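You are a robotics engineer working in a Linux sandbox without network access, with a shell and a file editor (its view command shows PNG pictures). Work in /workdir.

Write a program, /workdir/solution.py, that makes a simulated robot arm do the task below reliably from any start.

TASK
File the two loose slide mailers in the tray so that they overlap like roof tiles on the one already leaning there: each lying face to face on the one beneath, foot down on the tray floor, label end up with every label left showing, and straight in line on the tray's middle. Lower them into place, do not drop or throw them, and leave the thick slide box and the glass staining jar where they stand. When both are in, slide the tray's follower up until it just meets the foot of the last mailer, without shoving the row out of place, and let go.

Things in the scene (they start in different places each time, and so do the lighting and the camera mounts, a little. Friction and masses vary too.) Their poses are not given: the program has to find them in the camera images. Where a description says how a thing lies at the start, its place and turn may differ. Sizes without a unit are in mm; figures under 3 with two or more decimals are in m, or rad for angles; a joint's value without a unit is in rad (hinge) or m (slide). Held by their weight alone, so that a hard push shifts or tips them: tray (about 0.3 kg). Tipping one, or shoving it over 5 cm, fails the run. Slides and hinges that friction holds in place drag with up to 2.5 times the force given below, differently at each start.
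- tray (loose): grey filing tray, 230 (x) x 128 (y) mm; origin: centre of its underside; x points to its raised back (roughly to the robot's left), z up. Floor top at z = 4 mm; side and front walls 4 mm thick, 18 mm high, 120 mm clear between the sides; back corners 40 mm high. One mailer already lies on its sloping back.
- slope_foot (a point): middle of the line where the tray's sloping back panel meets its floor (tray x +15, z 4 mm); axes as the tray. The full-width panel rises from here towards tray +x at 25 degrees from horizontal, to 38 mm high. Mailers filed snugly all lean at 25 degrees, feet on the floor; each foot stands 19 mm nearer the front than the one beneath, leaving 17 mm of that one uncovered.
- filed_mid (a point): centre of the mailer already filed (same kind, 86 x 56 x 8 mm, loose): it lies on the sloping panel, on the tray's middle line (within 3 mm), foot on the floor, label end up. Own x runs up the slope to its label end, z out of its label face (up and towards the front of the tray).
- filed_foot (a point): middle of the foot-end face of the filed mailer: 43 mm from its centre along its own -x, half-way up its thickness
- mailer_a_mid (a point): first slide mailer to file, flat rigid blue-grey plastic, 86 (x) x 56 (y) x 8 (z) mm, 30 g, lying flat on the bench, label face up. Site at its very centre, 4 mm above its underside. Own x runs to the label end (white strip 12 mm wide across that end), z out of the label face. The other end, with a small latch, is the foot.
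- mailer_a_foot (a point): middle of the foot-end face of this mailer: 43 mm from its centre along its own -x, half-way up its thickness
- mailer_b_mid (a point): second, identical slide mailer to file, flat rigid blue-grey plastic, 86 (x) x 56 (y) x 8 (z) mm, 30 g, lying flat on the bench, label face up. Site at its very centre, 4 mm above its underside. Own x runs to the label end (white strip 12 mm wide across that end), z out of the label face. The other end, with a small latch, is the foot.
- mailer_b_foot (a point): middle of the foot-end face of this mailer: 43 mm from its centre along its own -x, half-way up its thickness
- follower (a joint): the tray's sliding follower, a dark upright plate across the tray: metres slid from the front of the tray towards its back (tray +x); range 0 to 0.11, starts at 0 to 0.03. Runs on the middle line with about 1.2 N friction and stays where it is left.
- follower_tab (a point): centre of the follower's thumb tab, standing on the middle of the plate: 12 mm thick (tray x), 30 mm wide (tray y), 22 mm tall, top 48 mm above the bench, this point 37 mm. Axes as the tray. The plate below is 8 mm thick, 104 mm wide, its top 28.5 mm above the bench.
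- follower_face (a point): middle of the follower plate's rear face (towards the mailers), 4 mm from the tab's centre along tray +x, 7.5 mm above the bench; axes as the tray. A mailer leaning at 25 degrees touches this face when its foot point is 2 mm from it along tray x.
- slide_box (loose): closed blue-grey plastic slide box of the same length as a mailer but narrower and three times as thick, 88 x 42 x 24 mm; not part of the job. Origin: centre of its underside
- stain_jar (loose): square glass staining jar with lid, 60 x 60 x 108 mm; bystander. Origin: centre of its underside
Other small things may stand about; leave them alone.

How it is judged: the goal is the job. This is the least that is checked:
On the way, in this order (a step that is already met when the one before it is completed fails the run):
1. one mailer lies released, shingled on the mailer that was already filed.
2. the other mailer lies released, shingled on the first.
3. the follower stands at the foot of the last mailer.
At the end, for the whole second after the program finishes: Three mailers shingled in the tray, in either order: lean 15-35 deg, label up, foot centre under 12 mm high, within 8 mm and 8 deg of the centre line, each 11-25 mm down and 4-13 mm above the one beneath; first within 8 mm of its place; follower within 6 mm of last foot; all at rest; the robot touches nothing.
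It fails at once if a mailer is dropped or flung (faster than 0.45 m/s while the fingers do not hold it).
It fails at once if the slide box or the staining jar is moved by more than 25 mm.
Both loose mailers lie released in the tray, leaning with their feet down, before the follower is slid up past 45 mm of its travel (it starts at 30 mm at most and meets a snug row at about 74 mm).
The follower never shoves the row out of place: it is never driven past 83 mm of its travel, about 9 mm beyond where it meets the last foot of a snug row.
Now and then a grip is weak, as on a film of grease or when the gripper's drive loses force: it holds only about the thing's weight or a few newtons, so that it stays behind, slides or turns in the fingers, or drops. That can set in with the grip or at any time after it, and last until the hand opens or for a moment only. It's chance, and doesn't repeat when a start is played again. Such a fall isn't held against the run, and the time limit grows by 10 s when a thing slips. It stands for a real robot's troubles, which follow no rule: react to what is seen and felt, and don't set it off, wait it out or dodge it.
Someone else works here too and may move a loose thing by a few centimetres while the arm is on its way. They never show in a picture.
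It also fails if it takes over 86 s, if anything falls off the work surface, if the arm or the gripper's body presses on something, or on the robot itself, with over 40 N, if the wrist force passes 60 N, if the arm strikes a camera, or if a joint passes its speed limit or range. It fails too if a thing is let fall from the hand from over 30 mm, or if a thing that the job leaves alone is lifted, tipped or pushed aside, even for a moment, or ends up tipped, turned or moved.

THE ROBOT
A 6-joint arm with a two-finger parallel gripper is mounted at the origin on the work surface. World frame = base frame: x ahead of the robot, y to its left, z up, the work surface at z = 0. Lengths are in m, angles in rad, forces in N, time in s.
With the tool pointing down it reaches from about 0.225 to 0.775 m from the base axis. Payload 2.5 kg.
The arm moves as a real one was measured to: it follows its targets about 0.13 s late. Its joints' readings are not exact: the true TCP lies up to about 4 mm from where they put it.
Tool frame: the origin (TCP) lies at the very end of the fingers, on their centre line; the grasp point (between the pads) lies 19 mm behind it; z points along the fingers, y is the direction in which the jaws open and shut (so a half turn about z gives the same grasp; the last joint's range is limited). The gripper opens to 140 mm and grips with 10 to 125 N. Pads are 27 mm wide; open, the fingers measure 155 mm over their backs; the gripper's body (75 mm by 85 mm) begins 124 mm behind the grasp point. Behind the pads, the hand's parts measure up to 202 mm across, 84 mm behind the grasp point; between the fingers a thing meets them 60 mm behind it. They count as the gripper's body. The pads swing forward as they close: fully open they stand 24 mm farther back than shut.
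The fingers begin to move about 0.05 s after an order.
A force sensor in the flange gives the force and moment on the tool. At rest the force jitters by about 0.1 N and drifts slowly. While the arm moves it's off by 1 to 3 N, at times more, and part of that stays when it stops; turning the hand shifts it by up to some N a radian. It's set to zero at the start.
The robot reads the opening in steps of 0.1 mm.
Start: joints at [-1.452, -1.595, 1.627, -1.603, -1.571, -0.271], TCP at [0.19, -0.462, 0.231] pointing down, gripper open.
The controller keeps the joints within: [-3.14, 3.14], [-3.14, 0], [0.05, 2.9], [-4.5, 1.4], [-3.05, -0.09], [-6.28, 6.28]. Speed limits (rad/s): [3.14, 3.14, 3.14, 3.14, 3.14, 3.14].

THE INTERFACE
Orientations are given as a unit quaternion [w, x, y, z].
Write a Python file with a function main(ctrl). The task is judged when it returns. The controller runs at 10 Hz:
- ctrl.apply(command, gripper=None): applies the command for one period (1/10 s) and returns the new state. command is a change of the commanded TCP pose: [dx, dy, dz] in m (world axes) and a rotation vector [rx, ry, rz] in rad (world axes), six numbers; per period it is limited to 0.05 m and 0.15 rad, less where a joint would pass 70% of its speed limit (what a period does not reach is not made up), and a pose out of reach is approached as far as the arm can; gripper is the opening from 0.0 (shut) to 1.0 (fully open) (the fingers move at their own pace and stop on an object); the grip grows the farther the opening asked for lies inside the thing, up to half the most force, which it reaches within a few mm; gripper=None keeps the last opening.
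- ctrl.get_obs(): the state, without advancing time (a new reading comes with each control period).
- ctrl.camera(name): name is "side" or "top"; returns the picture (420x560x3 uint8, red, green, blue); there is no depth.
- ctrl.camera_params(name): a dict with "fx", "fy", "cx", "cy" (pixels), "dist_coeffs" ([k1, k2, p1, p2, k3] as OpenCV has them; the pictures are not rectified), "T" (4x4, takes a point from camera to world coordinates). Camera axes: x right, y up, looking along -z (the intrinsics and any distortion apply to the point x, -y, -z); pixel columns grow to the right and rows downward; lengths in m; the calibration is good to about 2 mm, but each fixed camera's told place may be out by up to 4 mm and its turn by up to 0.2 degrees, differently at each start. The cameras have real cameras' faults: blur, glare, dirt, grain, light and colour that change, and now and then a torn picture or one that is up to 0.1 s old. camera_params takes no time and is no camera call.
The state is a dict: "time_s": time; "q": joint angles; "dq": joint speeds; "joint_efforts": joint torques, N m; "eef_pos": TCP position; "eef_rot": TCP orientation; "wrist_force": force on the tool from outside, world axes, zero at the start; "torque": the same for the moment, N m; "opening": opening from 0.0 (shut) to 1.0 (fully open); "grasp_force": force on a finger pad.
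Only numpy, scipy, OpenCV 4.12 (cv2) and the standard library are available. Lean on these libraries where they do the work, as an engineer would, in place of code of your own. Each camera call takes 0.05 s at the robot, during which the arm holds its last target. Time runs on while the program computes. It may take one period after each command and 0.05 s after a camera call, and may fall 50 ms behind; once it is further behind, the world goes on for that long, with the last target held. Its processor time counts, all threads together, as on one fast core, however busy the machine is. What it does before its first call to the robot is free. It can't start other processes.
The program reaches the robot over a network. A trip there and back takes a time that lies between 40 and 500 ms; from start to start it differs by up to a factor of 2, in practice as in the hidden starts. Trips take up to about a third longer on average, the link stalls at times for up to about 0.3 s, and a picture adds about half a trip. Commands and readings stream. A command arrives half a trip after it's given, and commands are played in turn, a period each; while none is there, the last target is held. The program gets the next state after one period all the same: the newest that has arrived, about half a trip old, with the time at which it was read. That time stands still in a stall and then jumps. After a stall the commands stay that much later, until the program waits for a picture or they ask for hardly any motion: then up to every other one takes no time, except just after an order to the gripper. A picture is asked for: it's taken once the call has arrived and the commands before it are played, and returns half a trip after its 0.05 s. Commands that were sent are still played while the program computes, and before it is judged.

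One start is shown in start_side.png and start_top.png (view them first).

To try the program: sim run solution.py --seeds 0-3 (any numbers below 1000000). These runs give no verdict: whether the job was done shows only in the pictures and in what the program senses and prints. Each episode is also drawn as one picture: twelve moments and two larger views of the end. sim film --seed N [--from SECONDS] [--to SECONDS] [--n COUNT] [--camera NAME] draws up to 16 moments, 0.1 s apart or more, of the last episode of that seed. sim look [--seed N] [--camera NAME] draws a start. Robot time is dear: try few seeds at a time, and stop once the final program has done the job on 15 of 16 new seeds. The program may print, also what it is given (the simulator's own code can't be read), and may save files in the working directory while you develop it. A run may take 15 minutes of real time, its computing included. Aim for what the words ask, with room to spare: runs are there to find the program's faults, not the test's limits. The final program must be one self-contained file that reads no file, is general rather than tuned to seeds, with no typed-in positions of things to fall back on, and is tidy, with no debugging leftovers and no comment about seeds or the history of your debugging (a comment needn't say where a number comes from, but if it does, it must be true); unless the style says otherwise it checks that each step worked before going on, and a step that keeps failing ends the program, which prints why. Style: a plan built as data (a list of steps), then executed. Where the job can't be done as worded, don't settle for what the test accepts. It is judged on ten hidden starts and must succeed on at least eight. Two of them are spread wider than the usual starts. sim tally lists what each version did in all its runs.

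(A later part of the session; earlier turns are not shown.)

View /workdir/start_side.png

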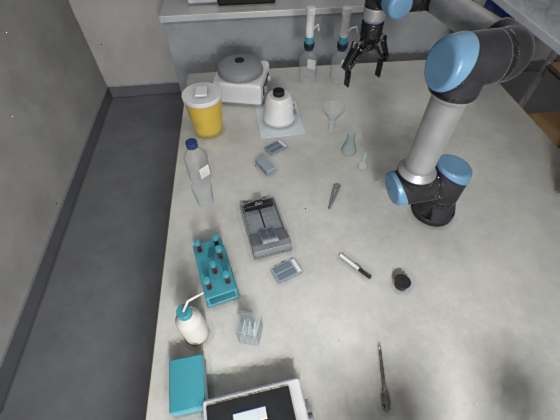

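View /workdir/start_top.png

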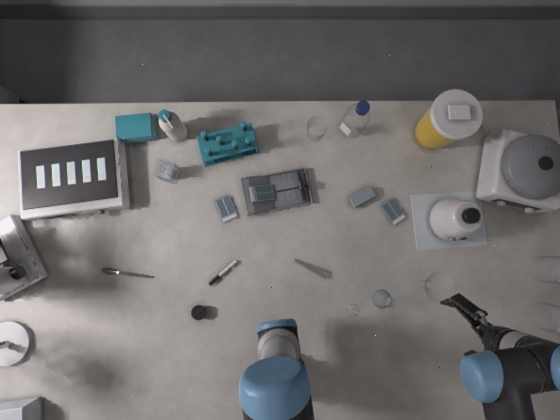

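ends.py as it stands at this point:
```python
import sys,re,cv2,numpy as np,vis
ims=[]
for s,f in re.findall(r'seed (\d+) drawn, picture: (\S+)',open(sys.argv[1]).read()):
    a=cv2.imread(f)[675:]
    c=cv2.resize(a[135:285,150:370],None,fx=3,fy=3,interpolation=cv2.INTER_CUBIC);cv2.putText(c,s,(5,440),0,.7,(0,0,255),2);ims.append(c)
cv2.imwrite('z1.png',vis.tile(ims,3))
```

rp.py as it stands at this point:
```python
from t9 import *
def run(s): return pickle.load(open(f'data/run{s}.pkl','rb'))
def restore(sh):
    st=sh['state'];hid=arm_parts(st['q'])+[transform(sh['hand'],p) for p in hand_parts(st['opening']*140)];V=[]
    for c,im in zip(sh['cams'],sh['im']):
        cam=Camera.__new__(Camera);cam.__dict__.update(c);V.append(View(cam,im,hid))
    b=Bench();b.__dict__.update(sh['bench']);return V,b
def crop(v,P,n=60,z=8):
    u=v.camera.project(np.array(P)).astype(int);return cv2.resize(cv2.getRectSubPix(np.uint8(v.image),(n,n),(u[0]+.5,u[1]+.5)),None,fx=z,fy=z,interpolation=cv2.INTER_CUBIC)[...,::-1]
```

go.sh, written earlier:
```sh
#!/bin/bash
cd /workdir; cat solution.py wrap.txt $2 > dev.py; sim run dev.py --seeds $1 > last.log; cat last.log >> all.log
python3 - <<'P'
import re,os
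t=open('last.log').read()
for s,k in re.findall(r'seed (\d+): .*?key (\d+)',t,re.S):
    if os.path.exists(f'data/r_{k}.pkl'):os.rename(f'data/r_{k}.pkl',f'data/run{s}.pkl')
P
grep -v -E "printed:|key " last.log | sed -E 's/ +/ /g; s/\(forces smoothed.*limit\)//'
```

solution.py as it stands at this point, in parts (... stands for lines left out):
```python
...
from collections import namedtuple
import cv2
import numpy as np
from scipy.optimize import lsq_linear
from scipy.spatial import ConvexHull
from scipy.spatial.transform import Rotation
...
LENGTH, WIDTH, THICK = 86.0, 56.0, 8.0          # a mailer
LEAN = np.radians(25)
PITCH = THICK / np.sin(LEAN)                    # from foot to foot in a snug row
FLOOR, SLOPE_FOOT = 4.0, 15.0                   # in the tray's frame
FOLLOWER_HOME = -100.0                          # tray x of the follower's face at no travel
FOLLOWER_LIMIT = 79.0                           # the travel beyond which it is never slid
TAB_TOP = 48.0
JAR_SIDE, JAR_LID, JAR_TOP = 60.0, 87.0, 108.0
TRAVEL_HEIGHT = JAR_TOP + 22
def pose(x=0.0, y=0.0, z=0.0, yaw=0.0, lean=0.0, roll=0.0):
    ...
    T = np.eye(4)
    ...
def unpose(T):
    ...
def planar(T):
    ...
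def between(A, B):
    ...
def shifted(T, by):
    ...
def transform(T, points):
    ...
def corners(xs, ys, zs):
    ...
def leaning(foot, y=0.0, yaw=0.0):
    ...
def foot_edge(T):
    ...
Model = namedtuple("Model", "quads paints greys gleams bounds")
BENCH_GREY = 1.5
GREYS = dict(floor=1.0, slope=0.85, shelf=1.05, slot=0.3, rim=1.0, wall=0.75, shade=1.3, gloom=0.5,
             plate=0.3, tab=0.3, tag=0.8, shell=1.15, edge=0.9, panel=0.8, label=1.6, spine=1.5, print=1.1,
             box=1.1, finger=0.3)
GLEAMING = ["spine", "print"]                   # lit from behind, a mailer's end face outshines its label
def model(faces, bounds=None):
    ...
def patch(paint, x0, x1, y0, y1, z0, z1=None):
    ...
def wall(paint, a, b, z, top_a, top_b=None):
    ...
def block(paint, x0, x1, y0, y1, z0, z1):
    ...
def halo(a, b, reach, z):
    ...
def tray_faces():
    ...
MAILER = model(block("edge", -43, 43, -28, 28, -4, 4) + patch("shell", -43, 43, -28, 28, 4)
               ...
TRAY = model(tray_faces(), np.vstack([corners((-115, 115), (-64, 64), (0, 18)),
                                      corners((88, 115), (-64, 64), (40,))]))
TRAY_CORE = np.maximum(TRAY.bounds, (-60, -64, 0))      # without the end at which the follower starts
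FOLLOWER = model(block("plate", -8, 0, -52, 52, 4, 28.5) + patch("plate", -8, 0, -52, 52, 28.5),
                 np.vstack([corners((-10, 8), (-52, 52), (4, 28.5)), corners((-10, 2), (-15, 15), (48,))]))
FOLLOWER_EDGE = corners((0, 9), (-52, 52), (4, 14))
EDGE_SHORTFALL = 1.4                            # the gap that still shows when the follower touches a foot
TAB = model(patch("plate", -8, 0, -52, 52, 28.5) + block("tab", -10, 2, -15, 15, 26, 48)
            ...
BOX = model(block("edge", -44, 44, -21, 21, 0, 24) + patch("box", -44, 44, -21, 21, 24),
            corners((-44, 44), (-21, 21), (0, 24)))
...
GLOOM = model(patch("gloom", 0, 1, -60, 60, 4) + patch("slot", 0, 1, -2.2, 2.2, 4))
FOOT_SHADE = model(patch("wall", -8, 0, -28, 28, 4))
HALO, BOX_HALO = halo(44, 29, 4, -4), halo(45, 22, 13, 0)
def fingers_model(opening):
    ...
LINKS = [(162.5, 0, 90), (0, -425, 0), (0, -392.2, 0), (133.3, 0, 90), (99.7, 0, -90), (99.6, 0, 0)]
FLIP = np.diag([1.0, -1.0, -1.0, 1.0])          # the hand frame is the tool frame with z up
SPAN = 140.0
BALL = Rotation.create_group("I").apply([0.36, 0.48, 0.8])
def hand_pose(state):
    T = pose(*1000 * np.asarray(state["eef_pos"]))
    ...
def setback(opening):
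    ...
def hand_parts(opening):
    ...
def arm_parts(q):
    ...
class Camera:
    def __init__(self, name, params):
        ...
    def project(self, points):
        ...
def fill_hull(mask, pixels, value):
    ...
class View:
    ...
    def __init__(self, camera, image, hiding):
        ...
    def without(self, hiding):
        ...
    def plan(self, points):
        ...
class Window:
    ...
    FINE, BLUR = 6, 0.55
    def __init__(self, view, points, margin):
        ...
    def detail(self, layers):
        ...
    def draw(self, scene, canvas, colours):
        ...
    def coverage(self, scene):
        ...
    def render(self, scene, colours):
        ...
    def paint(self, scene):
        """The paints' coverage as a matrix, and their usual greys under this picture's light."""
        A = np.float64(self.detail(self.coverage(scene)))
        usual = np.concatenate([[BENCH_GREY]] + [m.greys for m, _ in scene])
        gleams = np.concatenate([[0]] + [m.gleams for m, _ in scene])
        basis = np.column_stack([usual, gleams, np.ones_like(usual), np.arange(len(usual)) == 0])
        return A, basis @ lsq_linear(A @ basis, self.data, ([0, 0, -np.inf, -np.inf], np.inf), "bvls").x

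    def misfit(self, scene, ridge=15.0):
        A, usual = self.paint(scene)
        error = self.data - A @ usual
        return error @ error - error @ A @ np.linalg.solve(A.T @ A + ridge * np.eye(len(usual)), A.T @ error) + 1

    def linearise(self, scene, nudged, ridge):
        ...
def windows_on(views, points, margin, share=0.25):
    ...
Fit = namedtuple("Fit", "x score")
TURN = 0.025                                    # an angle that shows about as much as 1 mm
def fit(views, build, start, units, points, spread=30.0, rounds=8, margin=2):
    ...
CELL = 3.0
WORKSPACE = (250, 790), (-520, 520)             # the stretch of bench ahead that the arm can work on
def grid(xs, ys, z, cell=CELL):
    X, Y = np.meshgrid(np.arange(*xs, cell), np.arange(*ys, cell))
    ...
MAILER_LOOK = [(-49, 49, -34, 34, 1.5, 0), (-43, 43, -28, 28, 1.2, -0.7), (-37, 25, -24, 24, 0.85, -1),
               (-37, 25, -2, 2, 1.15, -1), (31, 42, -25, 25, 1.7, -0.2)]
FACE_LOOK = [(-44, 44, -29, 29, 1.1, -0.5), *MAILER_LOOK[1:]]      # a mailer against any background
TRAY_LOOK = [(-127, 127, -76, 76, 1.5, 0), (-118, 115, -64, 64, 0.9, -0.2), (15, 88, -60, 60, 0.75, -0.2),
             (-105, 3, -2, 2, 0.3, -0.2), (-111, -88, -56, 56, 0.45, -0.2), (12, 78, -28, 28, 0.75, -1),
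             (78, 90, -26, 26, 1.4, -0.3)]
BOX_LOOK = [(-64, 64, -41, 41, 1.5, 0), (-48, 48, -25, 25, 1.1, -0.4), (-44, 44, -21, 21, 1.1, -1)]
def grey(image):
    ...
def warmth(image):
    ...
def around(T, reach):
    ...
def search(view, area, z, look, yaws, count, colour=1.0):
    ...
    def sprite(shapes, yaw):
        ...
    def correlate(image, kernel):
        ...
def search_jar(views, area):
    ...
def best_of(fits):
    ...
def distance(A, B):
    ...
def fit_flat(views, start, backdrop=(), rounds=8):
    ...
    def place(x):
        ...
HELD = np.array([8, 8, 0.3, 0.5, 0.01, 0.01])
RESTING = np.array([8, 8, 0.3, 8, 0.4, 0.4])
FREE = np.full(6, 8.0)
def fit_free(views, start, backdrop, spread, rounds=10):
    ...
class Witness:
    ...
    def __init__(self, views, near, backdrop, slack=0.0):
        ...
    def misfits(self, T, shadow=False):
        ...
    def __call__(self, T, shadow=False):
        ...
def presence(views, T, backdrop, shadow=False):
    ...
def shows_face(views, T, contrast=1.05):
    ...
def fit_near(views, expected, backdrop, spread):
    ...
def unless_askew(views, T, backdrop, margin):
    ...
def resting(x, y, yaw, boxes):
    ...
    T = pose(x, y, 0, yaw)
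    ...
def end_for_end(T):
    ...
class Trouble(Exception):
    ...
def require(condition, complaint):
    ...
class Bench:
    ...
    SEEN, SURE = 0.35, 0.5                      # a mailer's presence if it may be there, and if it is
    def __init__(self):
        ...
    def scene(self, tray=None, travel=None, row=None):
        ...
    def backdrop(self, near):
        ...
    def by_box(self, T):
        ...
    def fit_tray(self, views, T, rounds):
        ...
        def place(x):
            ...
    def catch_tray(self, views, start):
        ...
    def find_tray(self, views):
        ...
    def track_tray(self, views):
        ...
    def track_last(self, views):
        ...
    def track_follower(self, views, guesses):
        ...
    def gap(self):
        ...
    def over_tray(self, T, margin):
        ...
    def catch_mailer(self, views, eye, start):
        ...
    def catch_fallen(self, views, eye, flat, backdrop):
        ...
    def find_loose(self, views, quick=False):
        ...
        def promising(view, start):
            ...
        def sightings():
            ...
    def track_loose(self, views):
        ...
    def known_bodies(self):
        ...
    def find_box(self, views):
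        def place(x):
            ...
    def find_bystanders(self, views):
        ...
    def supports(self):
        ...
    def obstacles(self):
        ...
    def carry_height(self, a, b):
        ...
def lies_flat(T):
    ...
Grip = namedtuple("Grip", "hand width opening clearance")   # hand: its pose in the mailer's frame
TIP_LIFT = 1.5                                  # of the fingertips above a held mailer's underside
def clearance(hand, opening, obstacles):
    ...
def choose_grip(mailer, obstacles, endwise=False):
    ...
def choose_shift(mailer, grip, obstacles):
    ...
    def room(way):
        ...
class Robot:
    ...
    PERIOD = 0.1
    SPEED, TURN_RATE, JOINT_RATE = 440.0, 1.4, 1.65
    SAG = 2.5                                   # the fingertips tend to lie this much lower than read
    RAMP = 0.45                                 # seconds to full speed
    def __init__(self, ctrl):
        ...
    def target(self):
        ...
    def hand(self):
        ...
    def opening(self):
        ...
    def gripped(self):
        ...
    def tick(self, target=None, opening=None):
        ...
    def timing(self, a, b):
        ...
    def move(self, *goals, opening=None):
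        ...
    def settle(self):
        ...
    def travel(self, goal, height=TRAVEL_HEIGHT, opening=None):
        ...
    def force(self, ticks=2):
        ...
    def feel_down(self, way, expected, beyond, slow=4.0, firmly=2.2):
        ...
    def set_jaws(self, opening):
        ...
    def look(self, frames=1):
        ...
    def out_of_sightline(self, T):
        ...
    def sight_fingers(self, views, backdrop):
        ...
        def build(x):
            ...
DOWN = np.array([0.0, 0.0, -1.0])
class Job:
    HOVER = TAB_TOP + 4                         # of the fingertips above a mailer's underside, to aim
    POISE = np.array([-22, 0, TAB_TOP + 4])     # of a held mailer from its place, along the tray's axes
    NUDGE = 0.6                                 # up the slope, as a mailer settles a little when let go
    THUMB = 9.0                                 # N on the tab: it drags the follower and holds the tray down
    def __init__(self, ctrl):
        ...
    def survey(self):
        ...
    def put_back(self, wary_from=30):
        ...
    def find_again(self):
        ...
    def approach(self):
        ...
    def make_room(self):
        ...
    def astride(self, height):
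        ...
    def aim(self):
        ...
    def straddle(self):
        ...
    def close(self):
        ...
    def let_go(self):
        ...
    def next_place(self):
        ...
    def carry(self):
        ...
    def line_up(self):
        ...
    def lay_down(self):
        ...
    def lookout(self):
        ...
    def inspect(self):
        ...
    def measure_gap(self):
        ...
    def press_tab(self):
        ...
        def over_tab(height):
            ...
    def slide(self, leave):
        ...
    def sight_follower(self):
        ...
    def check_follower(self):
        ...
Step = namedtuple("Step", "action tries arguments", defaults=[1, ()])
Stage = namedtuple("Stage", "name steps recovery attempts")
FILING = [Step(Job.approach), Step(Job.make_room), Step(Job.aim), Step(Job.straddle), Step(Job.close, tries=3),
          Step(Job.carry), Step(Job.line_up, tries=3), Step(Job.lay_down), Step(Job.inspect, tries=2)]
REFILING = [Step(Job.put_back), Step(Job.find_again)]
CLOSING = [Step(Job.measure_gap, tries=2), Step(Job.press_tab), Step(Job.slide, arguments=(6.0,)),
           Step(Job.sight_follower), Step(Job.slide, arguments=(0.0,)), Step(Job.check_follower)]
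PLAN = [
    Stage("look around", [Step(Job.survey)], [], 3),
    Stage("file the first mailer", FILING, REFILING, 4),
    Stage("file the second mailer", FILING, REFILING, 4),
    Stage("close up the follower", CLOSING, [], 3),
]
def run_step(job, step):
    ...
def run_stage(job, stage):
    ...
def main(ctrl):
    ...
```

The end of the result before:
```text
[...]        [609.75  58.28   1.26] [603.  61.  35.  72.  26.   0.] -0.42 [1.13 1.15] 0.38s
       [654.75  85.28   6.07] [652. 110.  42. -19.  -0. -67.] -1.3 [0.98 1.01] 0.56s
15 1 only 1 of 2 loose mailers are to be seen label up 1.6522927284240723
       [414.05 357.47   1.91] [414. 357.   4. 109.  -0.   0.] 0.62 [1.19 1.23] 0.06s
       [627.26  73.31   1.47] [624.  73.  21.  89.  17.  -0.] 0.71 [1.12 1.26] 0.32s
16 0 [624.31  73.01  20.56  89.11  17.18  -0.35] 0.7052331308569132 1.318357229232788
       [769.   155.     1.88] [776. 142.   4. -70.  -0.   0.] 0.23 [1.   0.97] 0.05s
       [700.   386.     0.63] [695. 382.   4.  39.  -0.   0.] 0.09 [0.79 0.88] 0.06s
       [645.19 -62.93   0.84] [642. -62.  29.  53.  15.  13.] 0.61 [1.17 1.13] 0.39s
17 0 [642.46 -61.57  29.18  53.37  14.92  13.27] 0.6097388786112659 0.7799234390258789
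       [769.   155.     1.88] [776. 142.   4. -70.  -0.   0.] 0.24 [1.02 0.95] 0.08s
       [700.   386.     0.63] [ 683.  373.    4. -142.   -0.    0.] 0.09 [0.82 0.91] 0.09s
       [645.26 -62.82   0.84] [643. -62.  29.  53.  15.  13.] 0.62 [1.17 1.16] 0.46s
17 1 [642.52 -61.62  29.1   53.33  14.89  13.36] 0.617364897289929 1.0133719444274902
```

```bash
cd /workdir && sed -i 's/def misfit(self, scene, ridge=15.0)/def misfit(self, scene, ridge=15.0)/' solution.py && awk 'length>120' solution.py; python3 -m pyflakes solution.py 2>&1 | head; sim run solution.py --seeds 3000-3005 | tee f1.log | sed -E 's/ +/ /g; s/\(forces smoothed.*limit\)//' | grep -v drawn; python3 ends.py f1.log
```

View /workdir/z1.png

```text
seed 3000: ran (43.01 s, 2.03 s of it while the program computed)
 peaks : {'wrist_N': 16.3, 'joint_speed': 0.33}; upsets: ['mailer_a was moved 17 mm at 3.2 s']
 printed:
 Done: the feet stand 19.1 and 19.2 mm apart, within 1.5 mm of the middle line; the gap at the follower is -0.2 mm.
seed 3001: ran (45.38 s, 2.17 s of it while the program computed)
 peaks : {'wrist_N': 13.87, 'joint_speed': 0.56}
 printed:
 Done: the feet stand 19.3 and 19.4 mm apart, within 1.0 mm of the middle line; the gap at the follower is -0.2 mm.
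seed 3002: ran (65.23 s, 3.72 s of it while the program computed)
 peaks : {'wrist_N': 15.93, 'joint_speed': 0.67}
 printed:
 33.5 s, inspect: the mailer is not on the row, label up
 33.9 s, inspect: the mailer is not on the row, label up
 Done: the feet stand 19.8 and 17.9 mm apart, within 1.7 mm of the middle line; the gap at the follower is -0.7 mm.
seed 3003: ran (45.61 s, 3.2 s of it while the program computed)
 peaks : {'wrist_N': 16.63, 'joint_speed': 0.52}
 printed:
 Done: the feet stand 18.9 and 19.4 mm apart, within 1.2 mm of the middle line; the gap at the follower is 1.2 mm.
seed 3004: ran (45.24 s, 2.1 s of it while the program computed)
 peaks : {'wrist_N': 12.45, 'joint_speed': 0.53}
 printed:
 10.1 s, close: no firm grip (56.0 mm, 2 N)
 Done: the feet stand 19.9 and 20.6 mm apart, within 2.0 mm of the middle line; the gap at the follower is 0.7 mm.
seed 3005: ran (47.77 s, 2.38 s of it while the program computed)
 peaks : {'wrist_N': 14.24, 'joint_speed': 0.69}; upsets: ['mailer_a was moved 35 mm at 4.7 s']
 printed:
 Done: the feet stand 18.7 and 19.8 mm apart, within 2.4 mm of the middle line; the gap at the follower is 0.5 mm.
6 run
```

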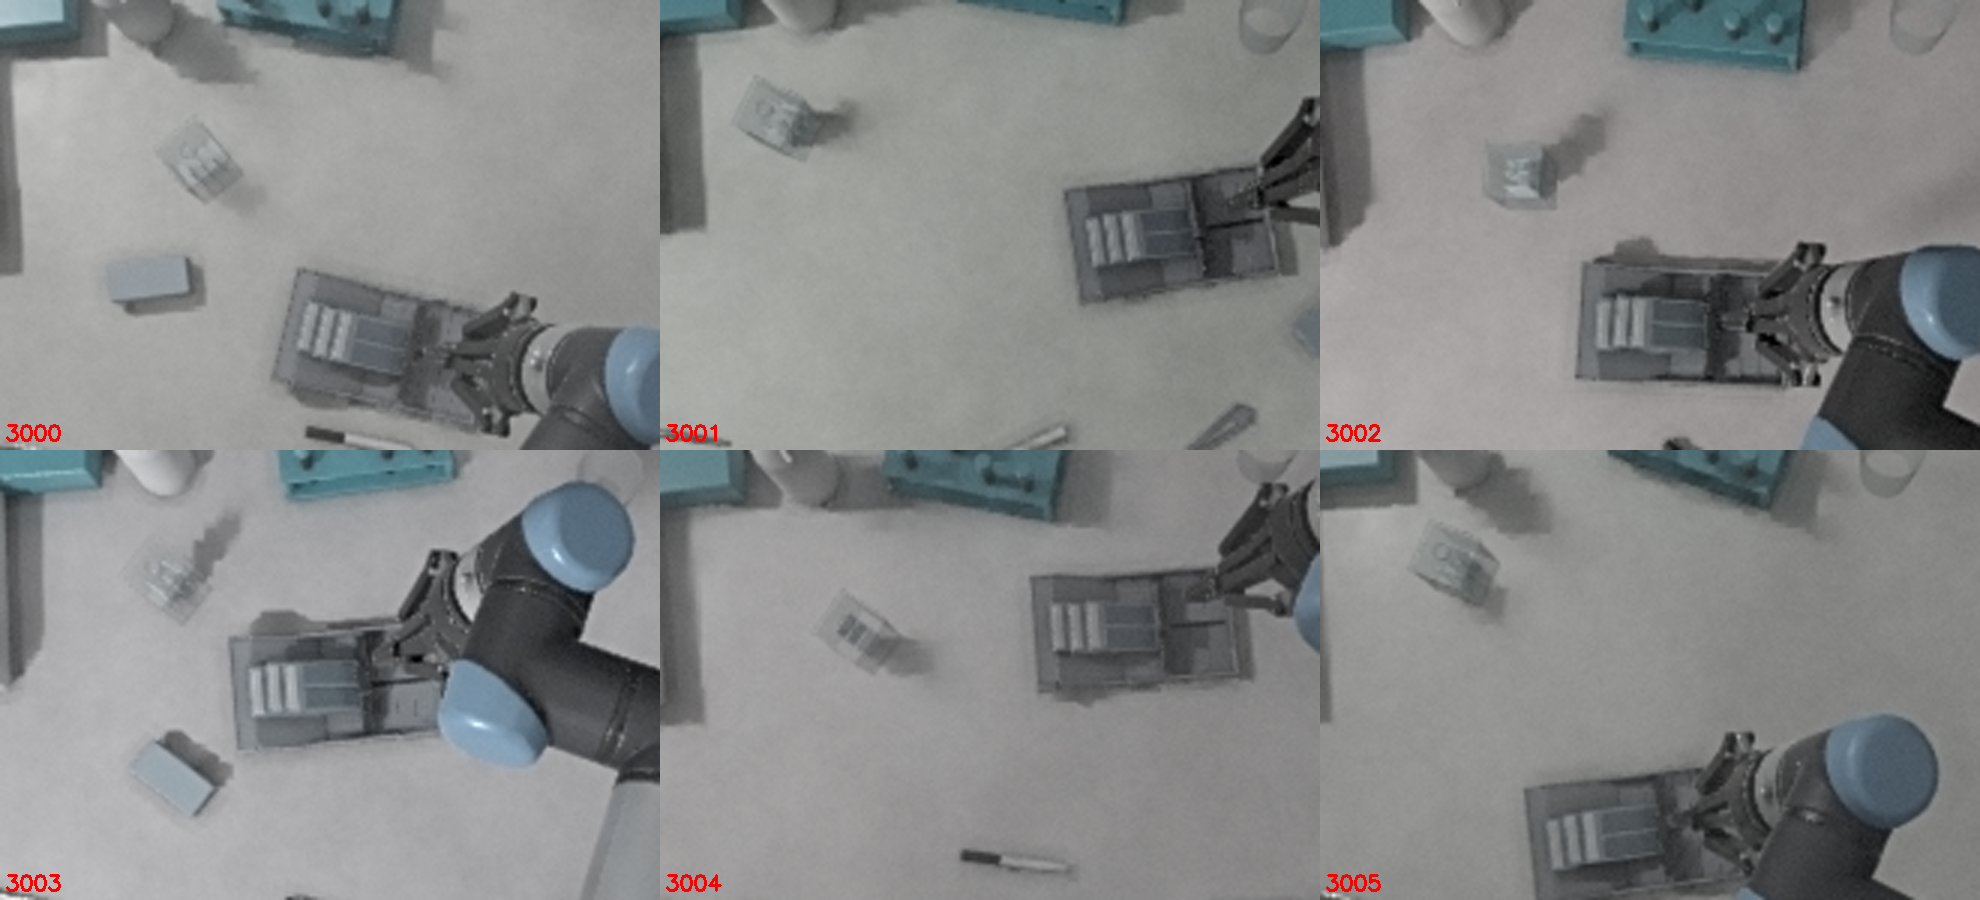

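```bash
cd /workdir && sim film --seed 3002 --from 25 --to 40 --n 16 --camera side
```

```text
picture: /workdir/pics/part_0_3002.png
```

View /workdir/pics/part_0_3002.png

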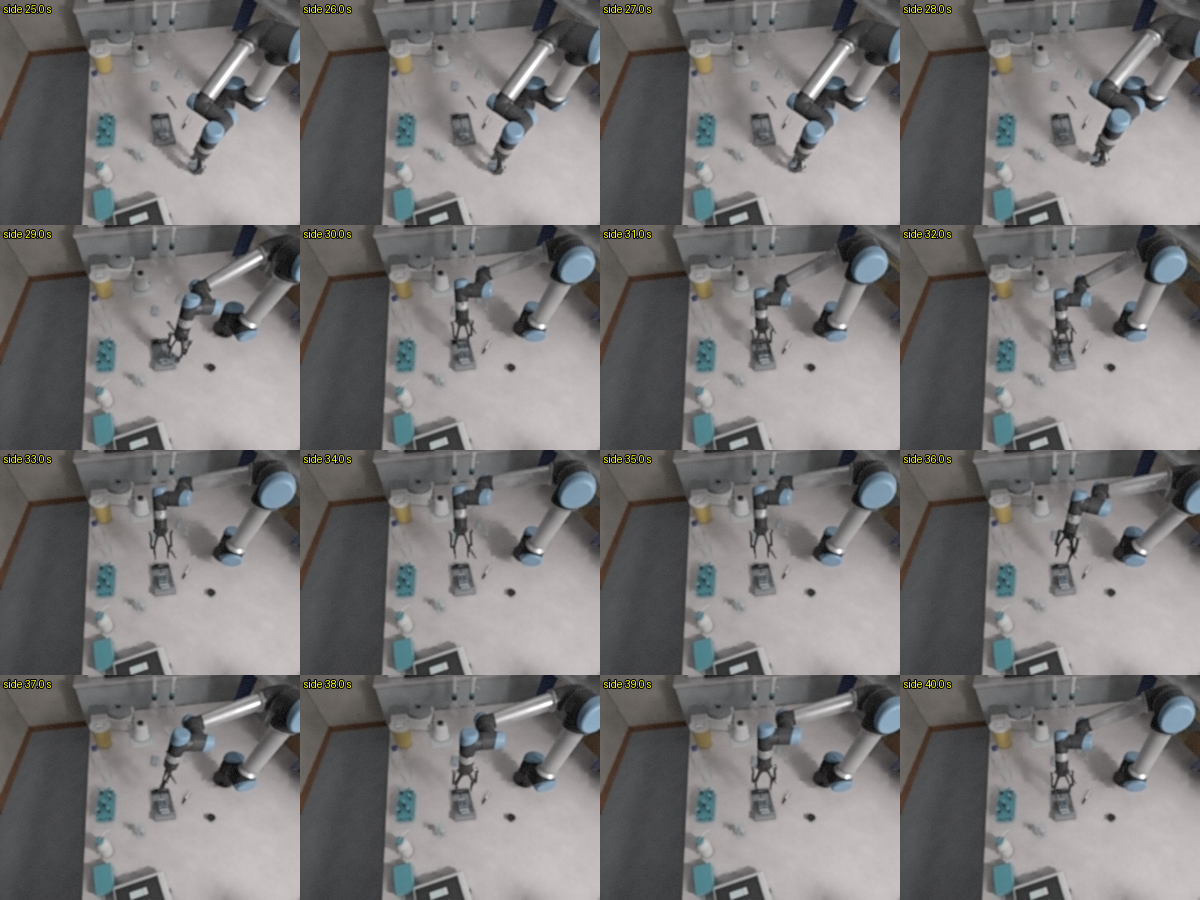

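```bash
cd /workdir && sim film --seed 3002 --from 30.5 --to 34.5 --n 4 --camera side; sim film --seed 3002 --from 34 --to 34.2 --n 1 --camera top;  ./go.sh 3002
```

```text
picture: /workdir/pics/part_1_3002.png
picture: /workdir/pics/part_2_3002.png
seed 3002: ran (67.13 s, 3.24 s of it while the program computed)
 peaks : {'wrist_N': 15.95, 'joint_speed': 0.67}
 0.6 survey: tray[468.8 123.1 86.7] foot[15.64 1.67] fol 22.4 [ 678.7 -171.6 4. 81. -0. 0. ] [349.5 396.6 4. -11.7 -0. 0. ] | ower[21.]@0.88 tray[-0.3 -0.2 -0.3]@0.70
 5.0 approach: moved 0.9 open 76.0 dx 0 clear 143.5 | P0.82
 6.3 aim: moved 0.4 open 76.0 dx 0 clear 143.5 | P0.81 gers[-5.5 1.1]@0.89
 10.2 straddle: off[-5.48 1.06 -2.89] | feel True -0.4
 11.6 s, close: no firm grip (56.0 mm, 1 N)
 12.2 close: | jaw 56.0/1N jaw 67.9/0N jaw 53.5/41N
 14.4 carry: |
 14.8 line_up: off[-5.01 1.01 -2.89] | tray[-0.2 -0.7 0.1]@0.75 near[ 0. -1. 0.1 1.4 0. 0.7] P0.79 P0.79
 18.7 lay_down: | feel True -1.1 jaw 67.9/0N
 19.0 inspect: feet [15.64 -4.19] y [2.48 0.37] yaw -0.3 fol 22.4 gap 69.9 | tray[ 0.1 0.4 -0.3]@0.69 near[-1.9 0.5 0.5 -1. 0.3 0.3] P0.56 P0.56
 21.8 approach: moved 0.5 open 76.0 dx 0 clear 105.4 | P0.50 P0.50 P0.11 P0.48 P0.05
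 23.5 aim: moved 0.2 open 76.0 dx 0 clear 105.4 | P0.37 P0.18 P0.02 P0.16 P0.10 gers[ 2.1 -3.1]@0.96
 27.5 straddle: off[-2.93 -2.11 -2.4 ] | feel True +0.5
 28.3 close: | jaw 53.5/41N
 30.8 carry: |
 31.1 line_up: off[-3.57 -0.23 -2.4 ] | tray[ 0. -0.6 0.4]@0.72 near[ 3.2 1.5 -1.8 -0.3 0. -0.1] P0.37 P0.37
 34.2 lay_down: | feel True -3.9 jaw 67.9/0N
 34.5 s, inspect: the mailer is not on the row, label up
 34.8 s, inspect: the mailer is not on the row, label up
 34.8 inspect: feet [15.64 -4.19] y [2.48 0.37] yaw -0.3 fol 22.4 gap 69.9 | tray[ 0. 0.5 -0.3]@0.70 near[-4.2 0.8 0.6 -0.7 -4.9 -0. ] P0.35 P0.35 tray[ 0. 0. -0.]@0.70 near[-4.2 0.8 0.6 -0.6 -5. -0. ] P0.35 P0.35
 35.6 find_again: tray[469.2 123. 86.7] foot[15.64 1.67] fol 22.4 [469. 130.3 25.2 -93.3 -22.1 -0.1] | tray[ 0. -0.1 0.1]@0.57
 39.5 approach: moved 0.0 open 76.0 dx 0 clear 11.8 | P0.61
 41.2 aim: moved 0.0 open 76.0 dx 0 clear 11.8 | P0.56 gers[-1.2 -0.1]@0.71
 44.9 straddle: off[-4.77 -0.31 -2.4 ] | feel False -0.9
 46.1 s, close: no firm grip (56.1 mm, 3 N)
 46.7 close: | jaw 55.9/3N jaw 67.9/0N jaw 53.5/41N
 50.3 carry: |
 50.6 line_up: off[-4.68 2.88 -2.4 ] | tray[-0. -0.6 0.3]@0.72 near[ 6.2 0.2 -1.9 0.9 0. 0.4] P0.77 P0.77
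 55.0 lay_down: | feel True +0.4 jaw 67.9/0N
 55.3 inspect: feet [ 15.64 -4.19 -24.45] y [ 2.48 0.37 -0.32] yaw 1.0 fol 22.4 gap 49.3 | tray[-0. 0.7 -0.4]@0.70 near[-2.4 -0.1 0.3 0.1 -0.8 1. ] P0.54 P0.54
 56.4 measure_gap: feet [ 15.64 -4.19 -24.5 ] y [ 2.48 0.37 -0.18] yaw 0.8 fol 22.7 gap 49.0 | tray[ 0.1 -0.2 0.1]@0.68 ower[21.3]@0.87 P0.54
 60.1 press_tab: | tray[-0.1 0.2 -0.1]@0.72 feel True +0.3
 62.7 sight_follower: | tray[-0. 0. -0.1]@0.74 ower[65.2]@0.62
 65.7 check_follower: feet [ 15.64 -4.19 -24.48] y [ 2.48 0.37 -0.16] yaw 0.6 fol 70.7 gap 1.2 | tray[-0. 0. 0.]@0.71 ower[69.3]@0.66 P0.55
 Done: the feet stand 19.8 and 20.3 mm apart, within 1.7 mm of the middle line; the gap at the follower is 1.2 mm.
seed 3002 drawn, picture: /workdir/pics/film_72_3002.png
1 run
```

```bash
cd /workdir && cat > t19.py <<'E'
from rp import *
S=run(3002)['shots'];ims=[]
V1,b=restore(S[1]);T0=b.loose[1]
for sh in [S[0]]+[s for s in S if s['step'] in('approach','aim')][2:4]:
    V,_=restore(sh)
    for v,u in zip(V,V1):v.camera=u.camera
    T=fit_flat(V,planar(T0));F=fit_flat(V,planar(end_for_end(T)));W=Witness(V,T,[],12)
    print(sh['step'],planar(T),planar(F),[(1-W.misfits(X,s)/W.empty) for s in(0,1) for X in(T,F)])
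    for v in V:ims.append(crop(v,T[:3,3],60,8))
cv2.imwrite('z1.png',vis.tile(ims,4))
E
python3 t19.py
```

View /workdir/z1.png

```text
survey [349.38 396.59  -0.2 ] [337.88 399.06   2.94] [array([0.49, 0.53]), array([0.48, 0.55]), array([0.42, 0.47]), array([0.62, 0.73])]
approach [349.06 396.7   -0.2 ] [337.96 399.04   2.94] [array([0.59, 0.53]), array([0.43, 0.5 ]), array([0.53, 0.46]), array([0.66, 0.7 ])]
aim [349.88 396.39  -0.19] [338.37 398.48   2.96] [array([0.35, 0.38]), array([0.1 , 0.38]), array([0.26, 0.31]), array([0.36, 0.5 ])]
```

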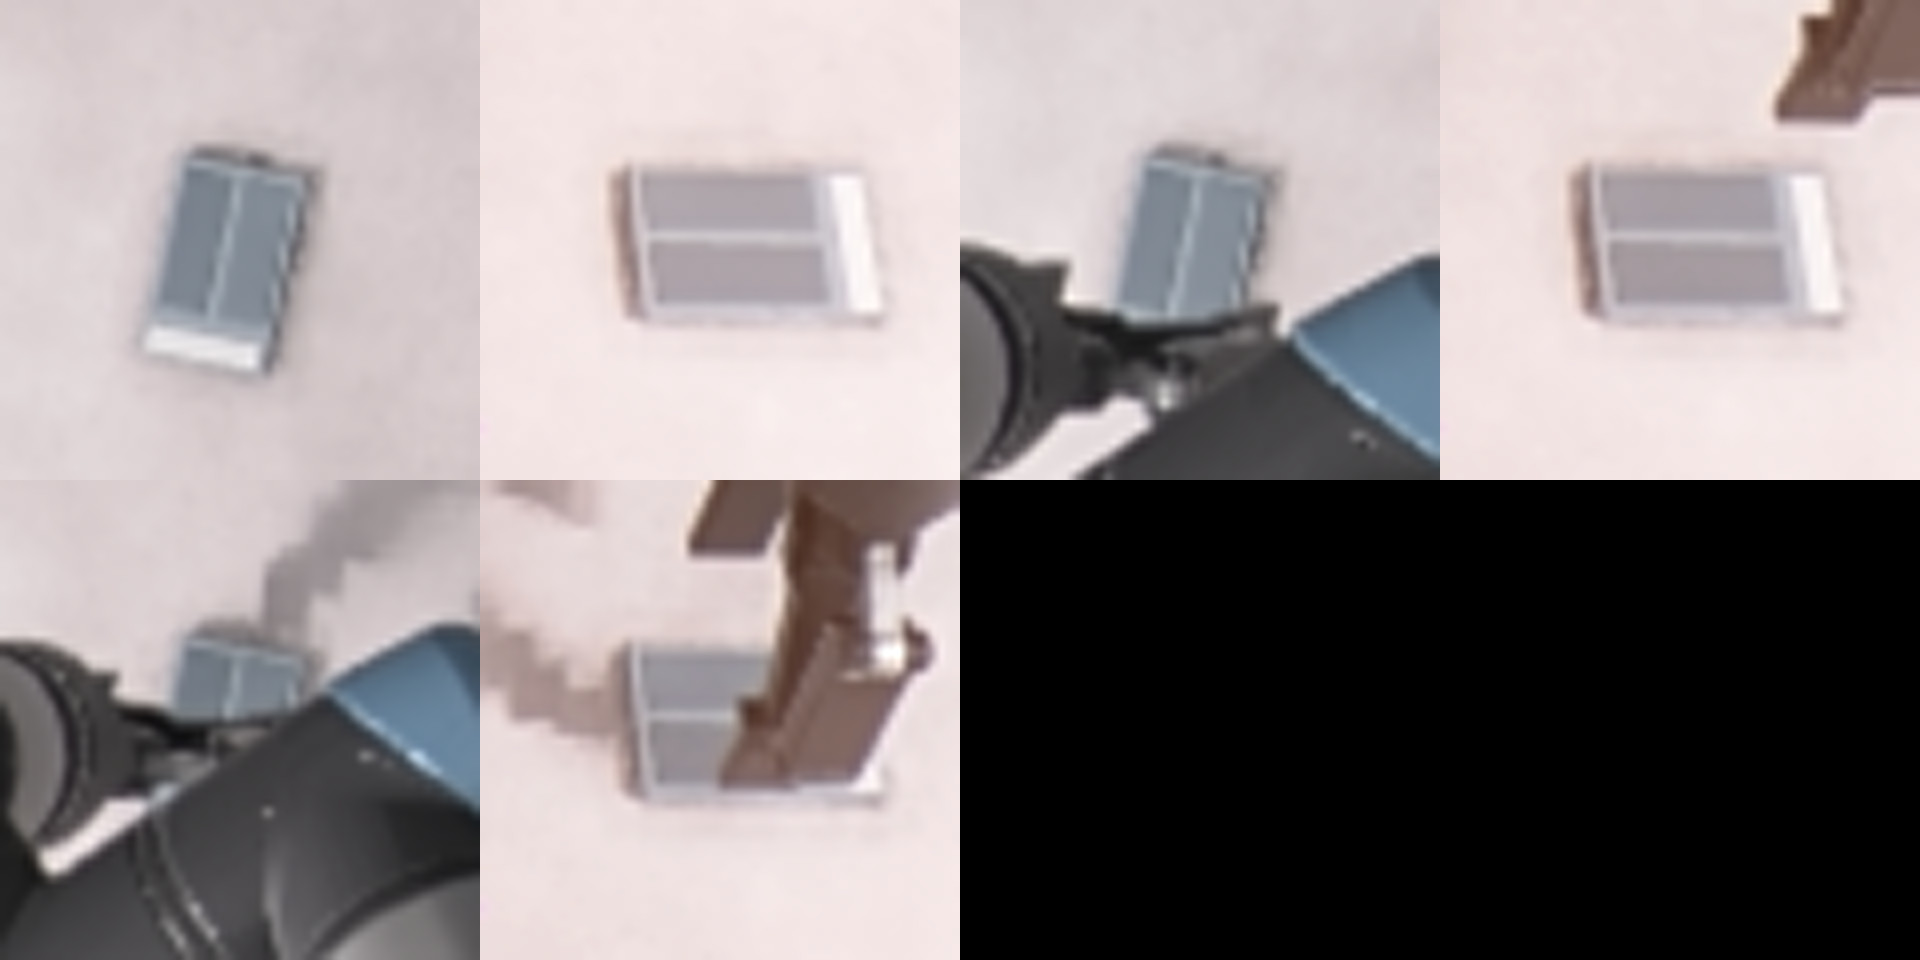

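```bash
cd /workdir && cat > t20.py <<'E'
from rp import *
def lab(V,T):
    return np.array([np.median(grey(v.plan(transform(T,corners((33,35.5,38),np.linspace(-18,18,9),(4,)).reshape(3,9,3)))[0])) for v in V])
for s in list(range(20))+[116,122,132,2001,2007,3002]:
    if s<20:V=views(s)
    else:V,_=restore(run(s)['shots'][0])
    b=Bench();b.find_tray(V);b.track_tray(V);b.find_loose(V);o=[]
    for T in b.loose:
        F=fit_flat(V,planar(end_for_end(T)),rounds=5);W=Witness(V,T,[],12)
        o+=['%.2f %.2f'%(W(T)-W(F),W(T,1)-W(F,1)),lab(V,T)/lab(V,F),'|']
    print(s,*o)
import glob
o=[]
for f in sorted(glob.glob('data/run[0-9]*.pkl')):
    for sh in pickle.load(open(f,'rb'))['shots']:
        if sh['step']=='line_up':
            V,b=restore(sh);E=sh['hand']@np.linalg.inv(sh['grip'][0]);bd=b.scene();H=fit_near(V,E,bd,HELD);F=fit_near(V,E@pose(-6,yaw=np.pi),bd,HELD);W=Witness(V,H,bd,12)
            o.append('%s:%.2f/%.2f'%(f[8:-4],W(H),W(F)))
print(*o)
E
python3 t20.py
```

```text
0 0.27 0.32 [1.22 1.45] | 0.28 0.33 [1.19 1.49] |
1 0.17 0.27 [1.06 1.35] | 0.29 0.36 [1.18 1.27] |
2 0.20 0.27 [1.21 1.16] | 0.18 0.28 [1.48 1.06] |
3 0.25 0.28 [1.23 1.14] | 0.20 0.30 [1.68 1.29] |
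4 0.20 0.28 [1.15 1.19] | 0.18 0.23 [1.05 1.03] |
5 0.11 0.24 [1.43 1.07] | 0.14 0.22 [1.1  1.01] |
6 0.21 0.28 [1.17 1.46] | 0.21 0.29 [1.12 1.04] |
7 0.23 0.30 [1.23 1.31] | 0.26 0.33 [1.08 1.09] |
8 0.18 0.25 [1.07 1.04] | 0.24 0.32 [1.05 1.07] |
9 0.20 0.30 [1.43 1.18] | 0.27 0.27 [1.27 1.49] |
10 0.22 0.29 [1.14 1.13] | 0.28 0.34 [1.14 1.12] |
11 0.17 0.25 [1.08 1.42] | 0.24 0.29 [1.13 1.46] |
12 0.29 0.32 [1.2  1.24] | 0.32 0.34 [1.19 1.3 ] |
13 0.18 0.28 [1.2  1.31] | 0.17 0.26 [1.08 1.21] |
14 0.11 0.23 [1.59 1.05] | 0.14 0.22 [1.19 1.15] |
15 0.20 0.30 [1.14 1.11] | 0.23 0.25 [1.08 1.1 ] |
16 0.26 0.31 [1.19 1.29] | 0.27 0.31 [1.23 1.16] |
17 0.20 0.30 [1.15 1.39] | 0.24 0.35 [1.07 1.14] |
18 0.12 0.26 [1.48 1.1 ] | 0.21 0.23 [1.05 1.05] |
19 0.33 0.40 [1.08 1.21] | 0.29 0.35 [1.28 1.45] |
116 0.31 0.39 [1.15 1.35] | 0.18 0.32 [1.26 1.16] |
122 0.23 0.33 [1.29 1.17] | 0.25 0.33 [1.14 1.17] |
132 0.23 0.31 [1.1  1.29] | 0.26 0.30 [1.3  1.17] |
2001 0.29 0.31 [1.21 1.48] | 0.18 0.23 [1.07 1.19] |
2007 0.13 0.19 [1.1  1.04] | 0.18 0.30 [1.15 1.06] |
3002 0.21 0.29 [1.29 1.22] | -0.01 -0.23 [0.65 0.61] |
0:0.67/0.26 0:0.65/0.24 1:0.72/0.24 1:0.72/0.27 10:0.77/0.36 10:0.75/0.37 11:0.82/0.30 11:0.84/0.33 116:0.70/0.20 116:0.73/0.25 12:0.70/0.24 12:0.74/0.25 122:0.79/0.37 122:0.83/0.36 13:0.73/0.30 13:0.65/0.29 132:0.79/0.34 132:0.74/0.28 14:0.73/0.25 14:0.70/0.29 15:0.52/0.31 15:0.70/0.25 16:0.75/0.30 16:0.73/0.30 17:0.80/0.35 17:0.79/0.32 18:0.75/0.33 18:0.77/0.33 19:0.73/0.39 2:0.74/0.36 2:0.80/0.37 2001:0.79/0.30 2001:0.79/0.32 2001:0.76/0.32 2007:0.77/0.37 2007:0.84/0.37 3:0.79/0.33 3:0.81/0.35 3002:0.76/0.24 3002:0.35/0.51 3002:0.72/0.22 4:0.69/0.36 4:0.73/0.36 5:0.74/0.29 5:0.70/0.32 6:0.76/0.31 6:0.74/0.31 7:0.75/0.42 7:0.76/0.38 8:0.77/0.32 8:0.75/0.32 9:0.77/0.40 9:0.72/0.31
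```

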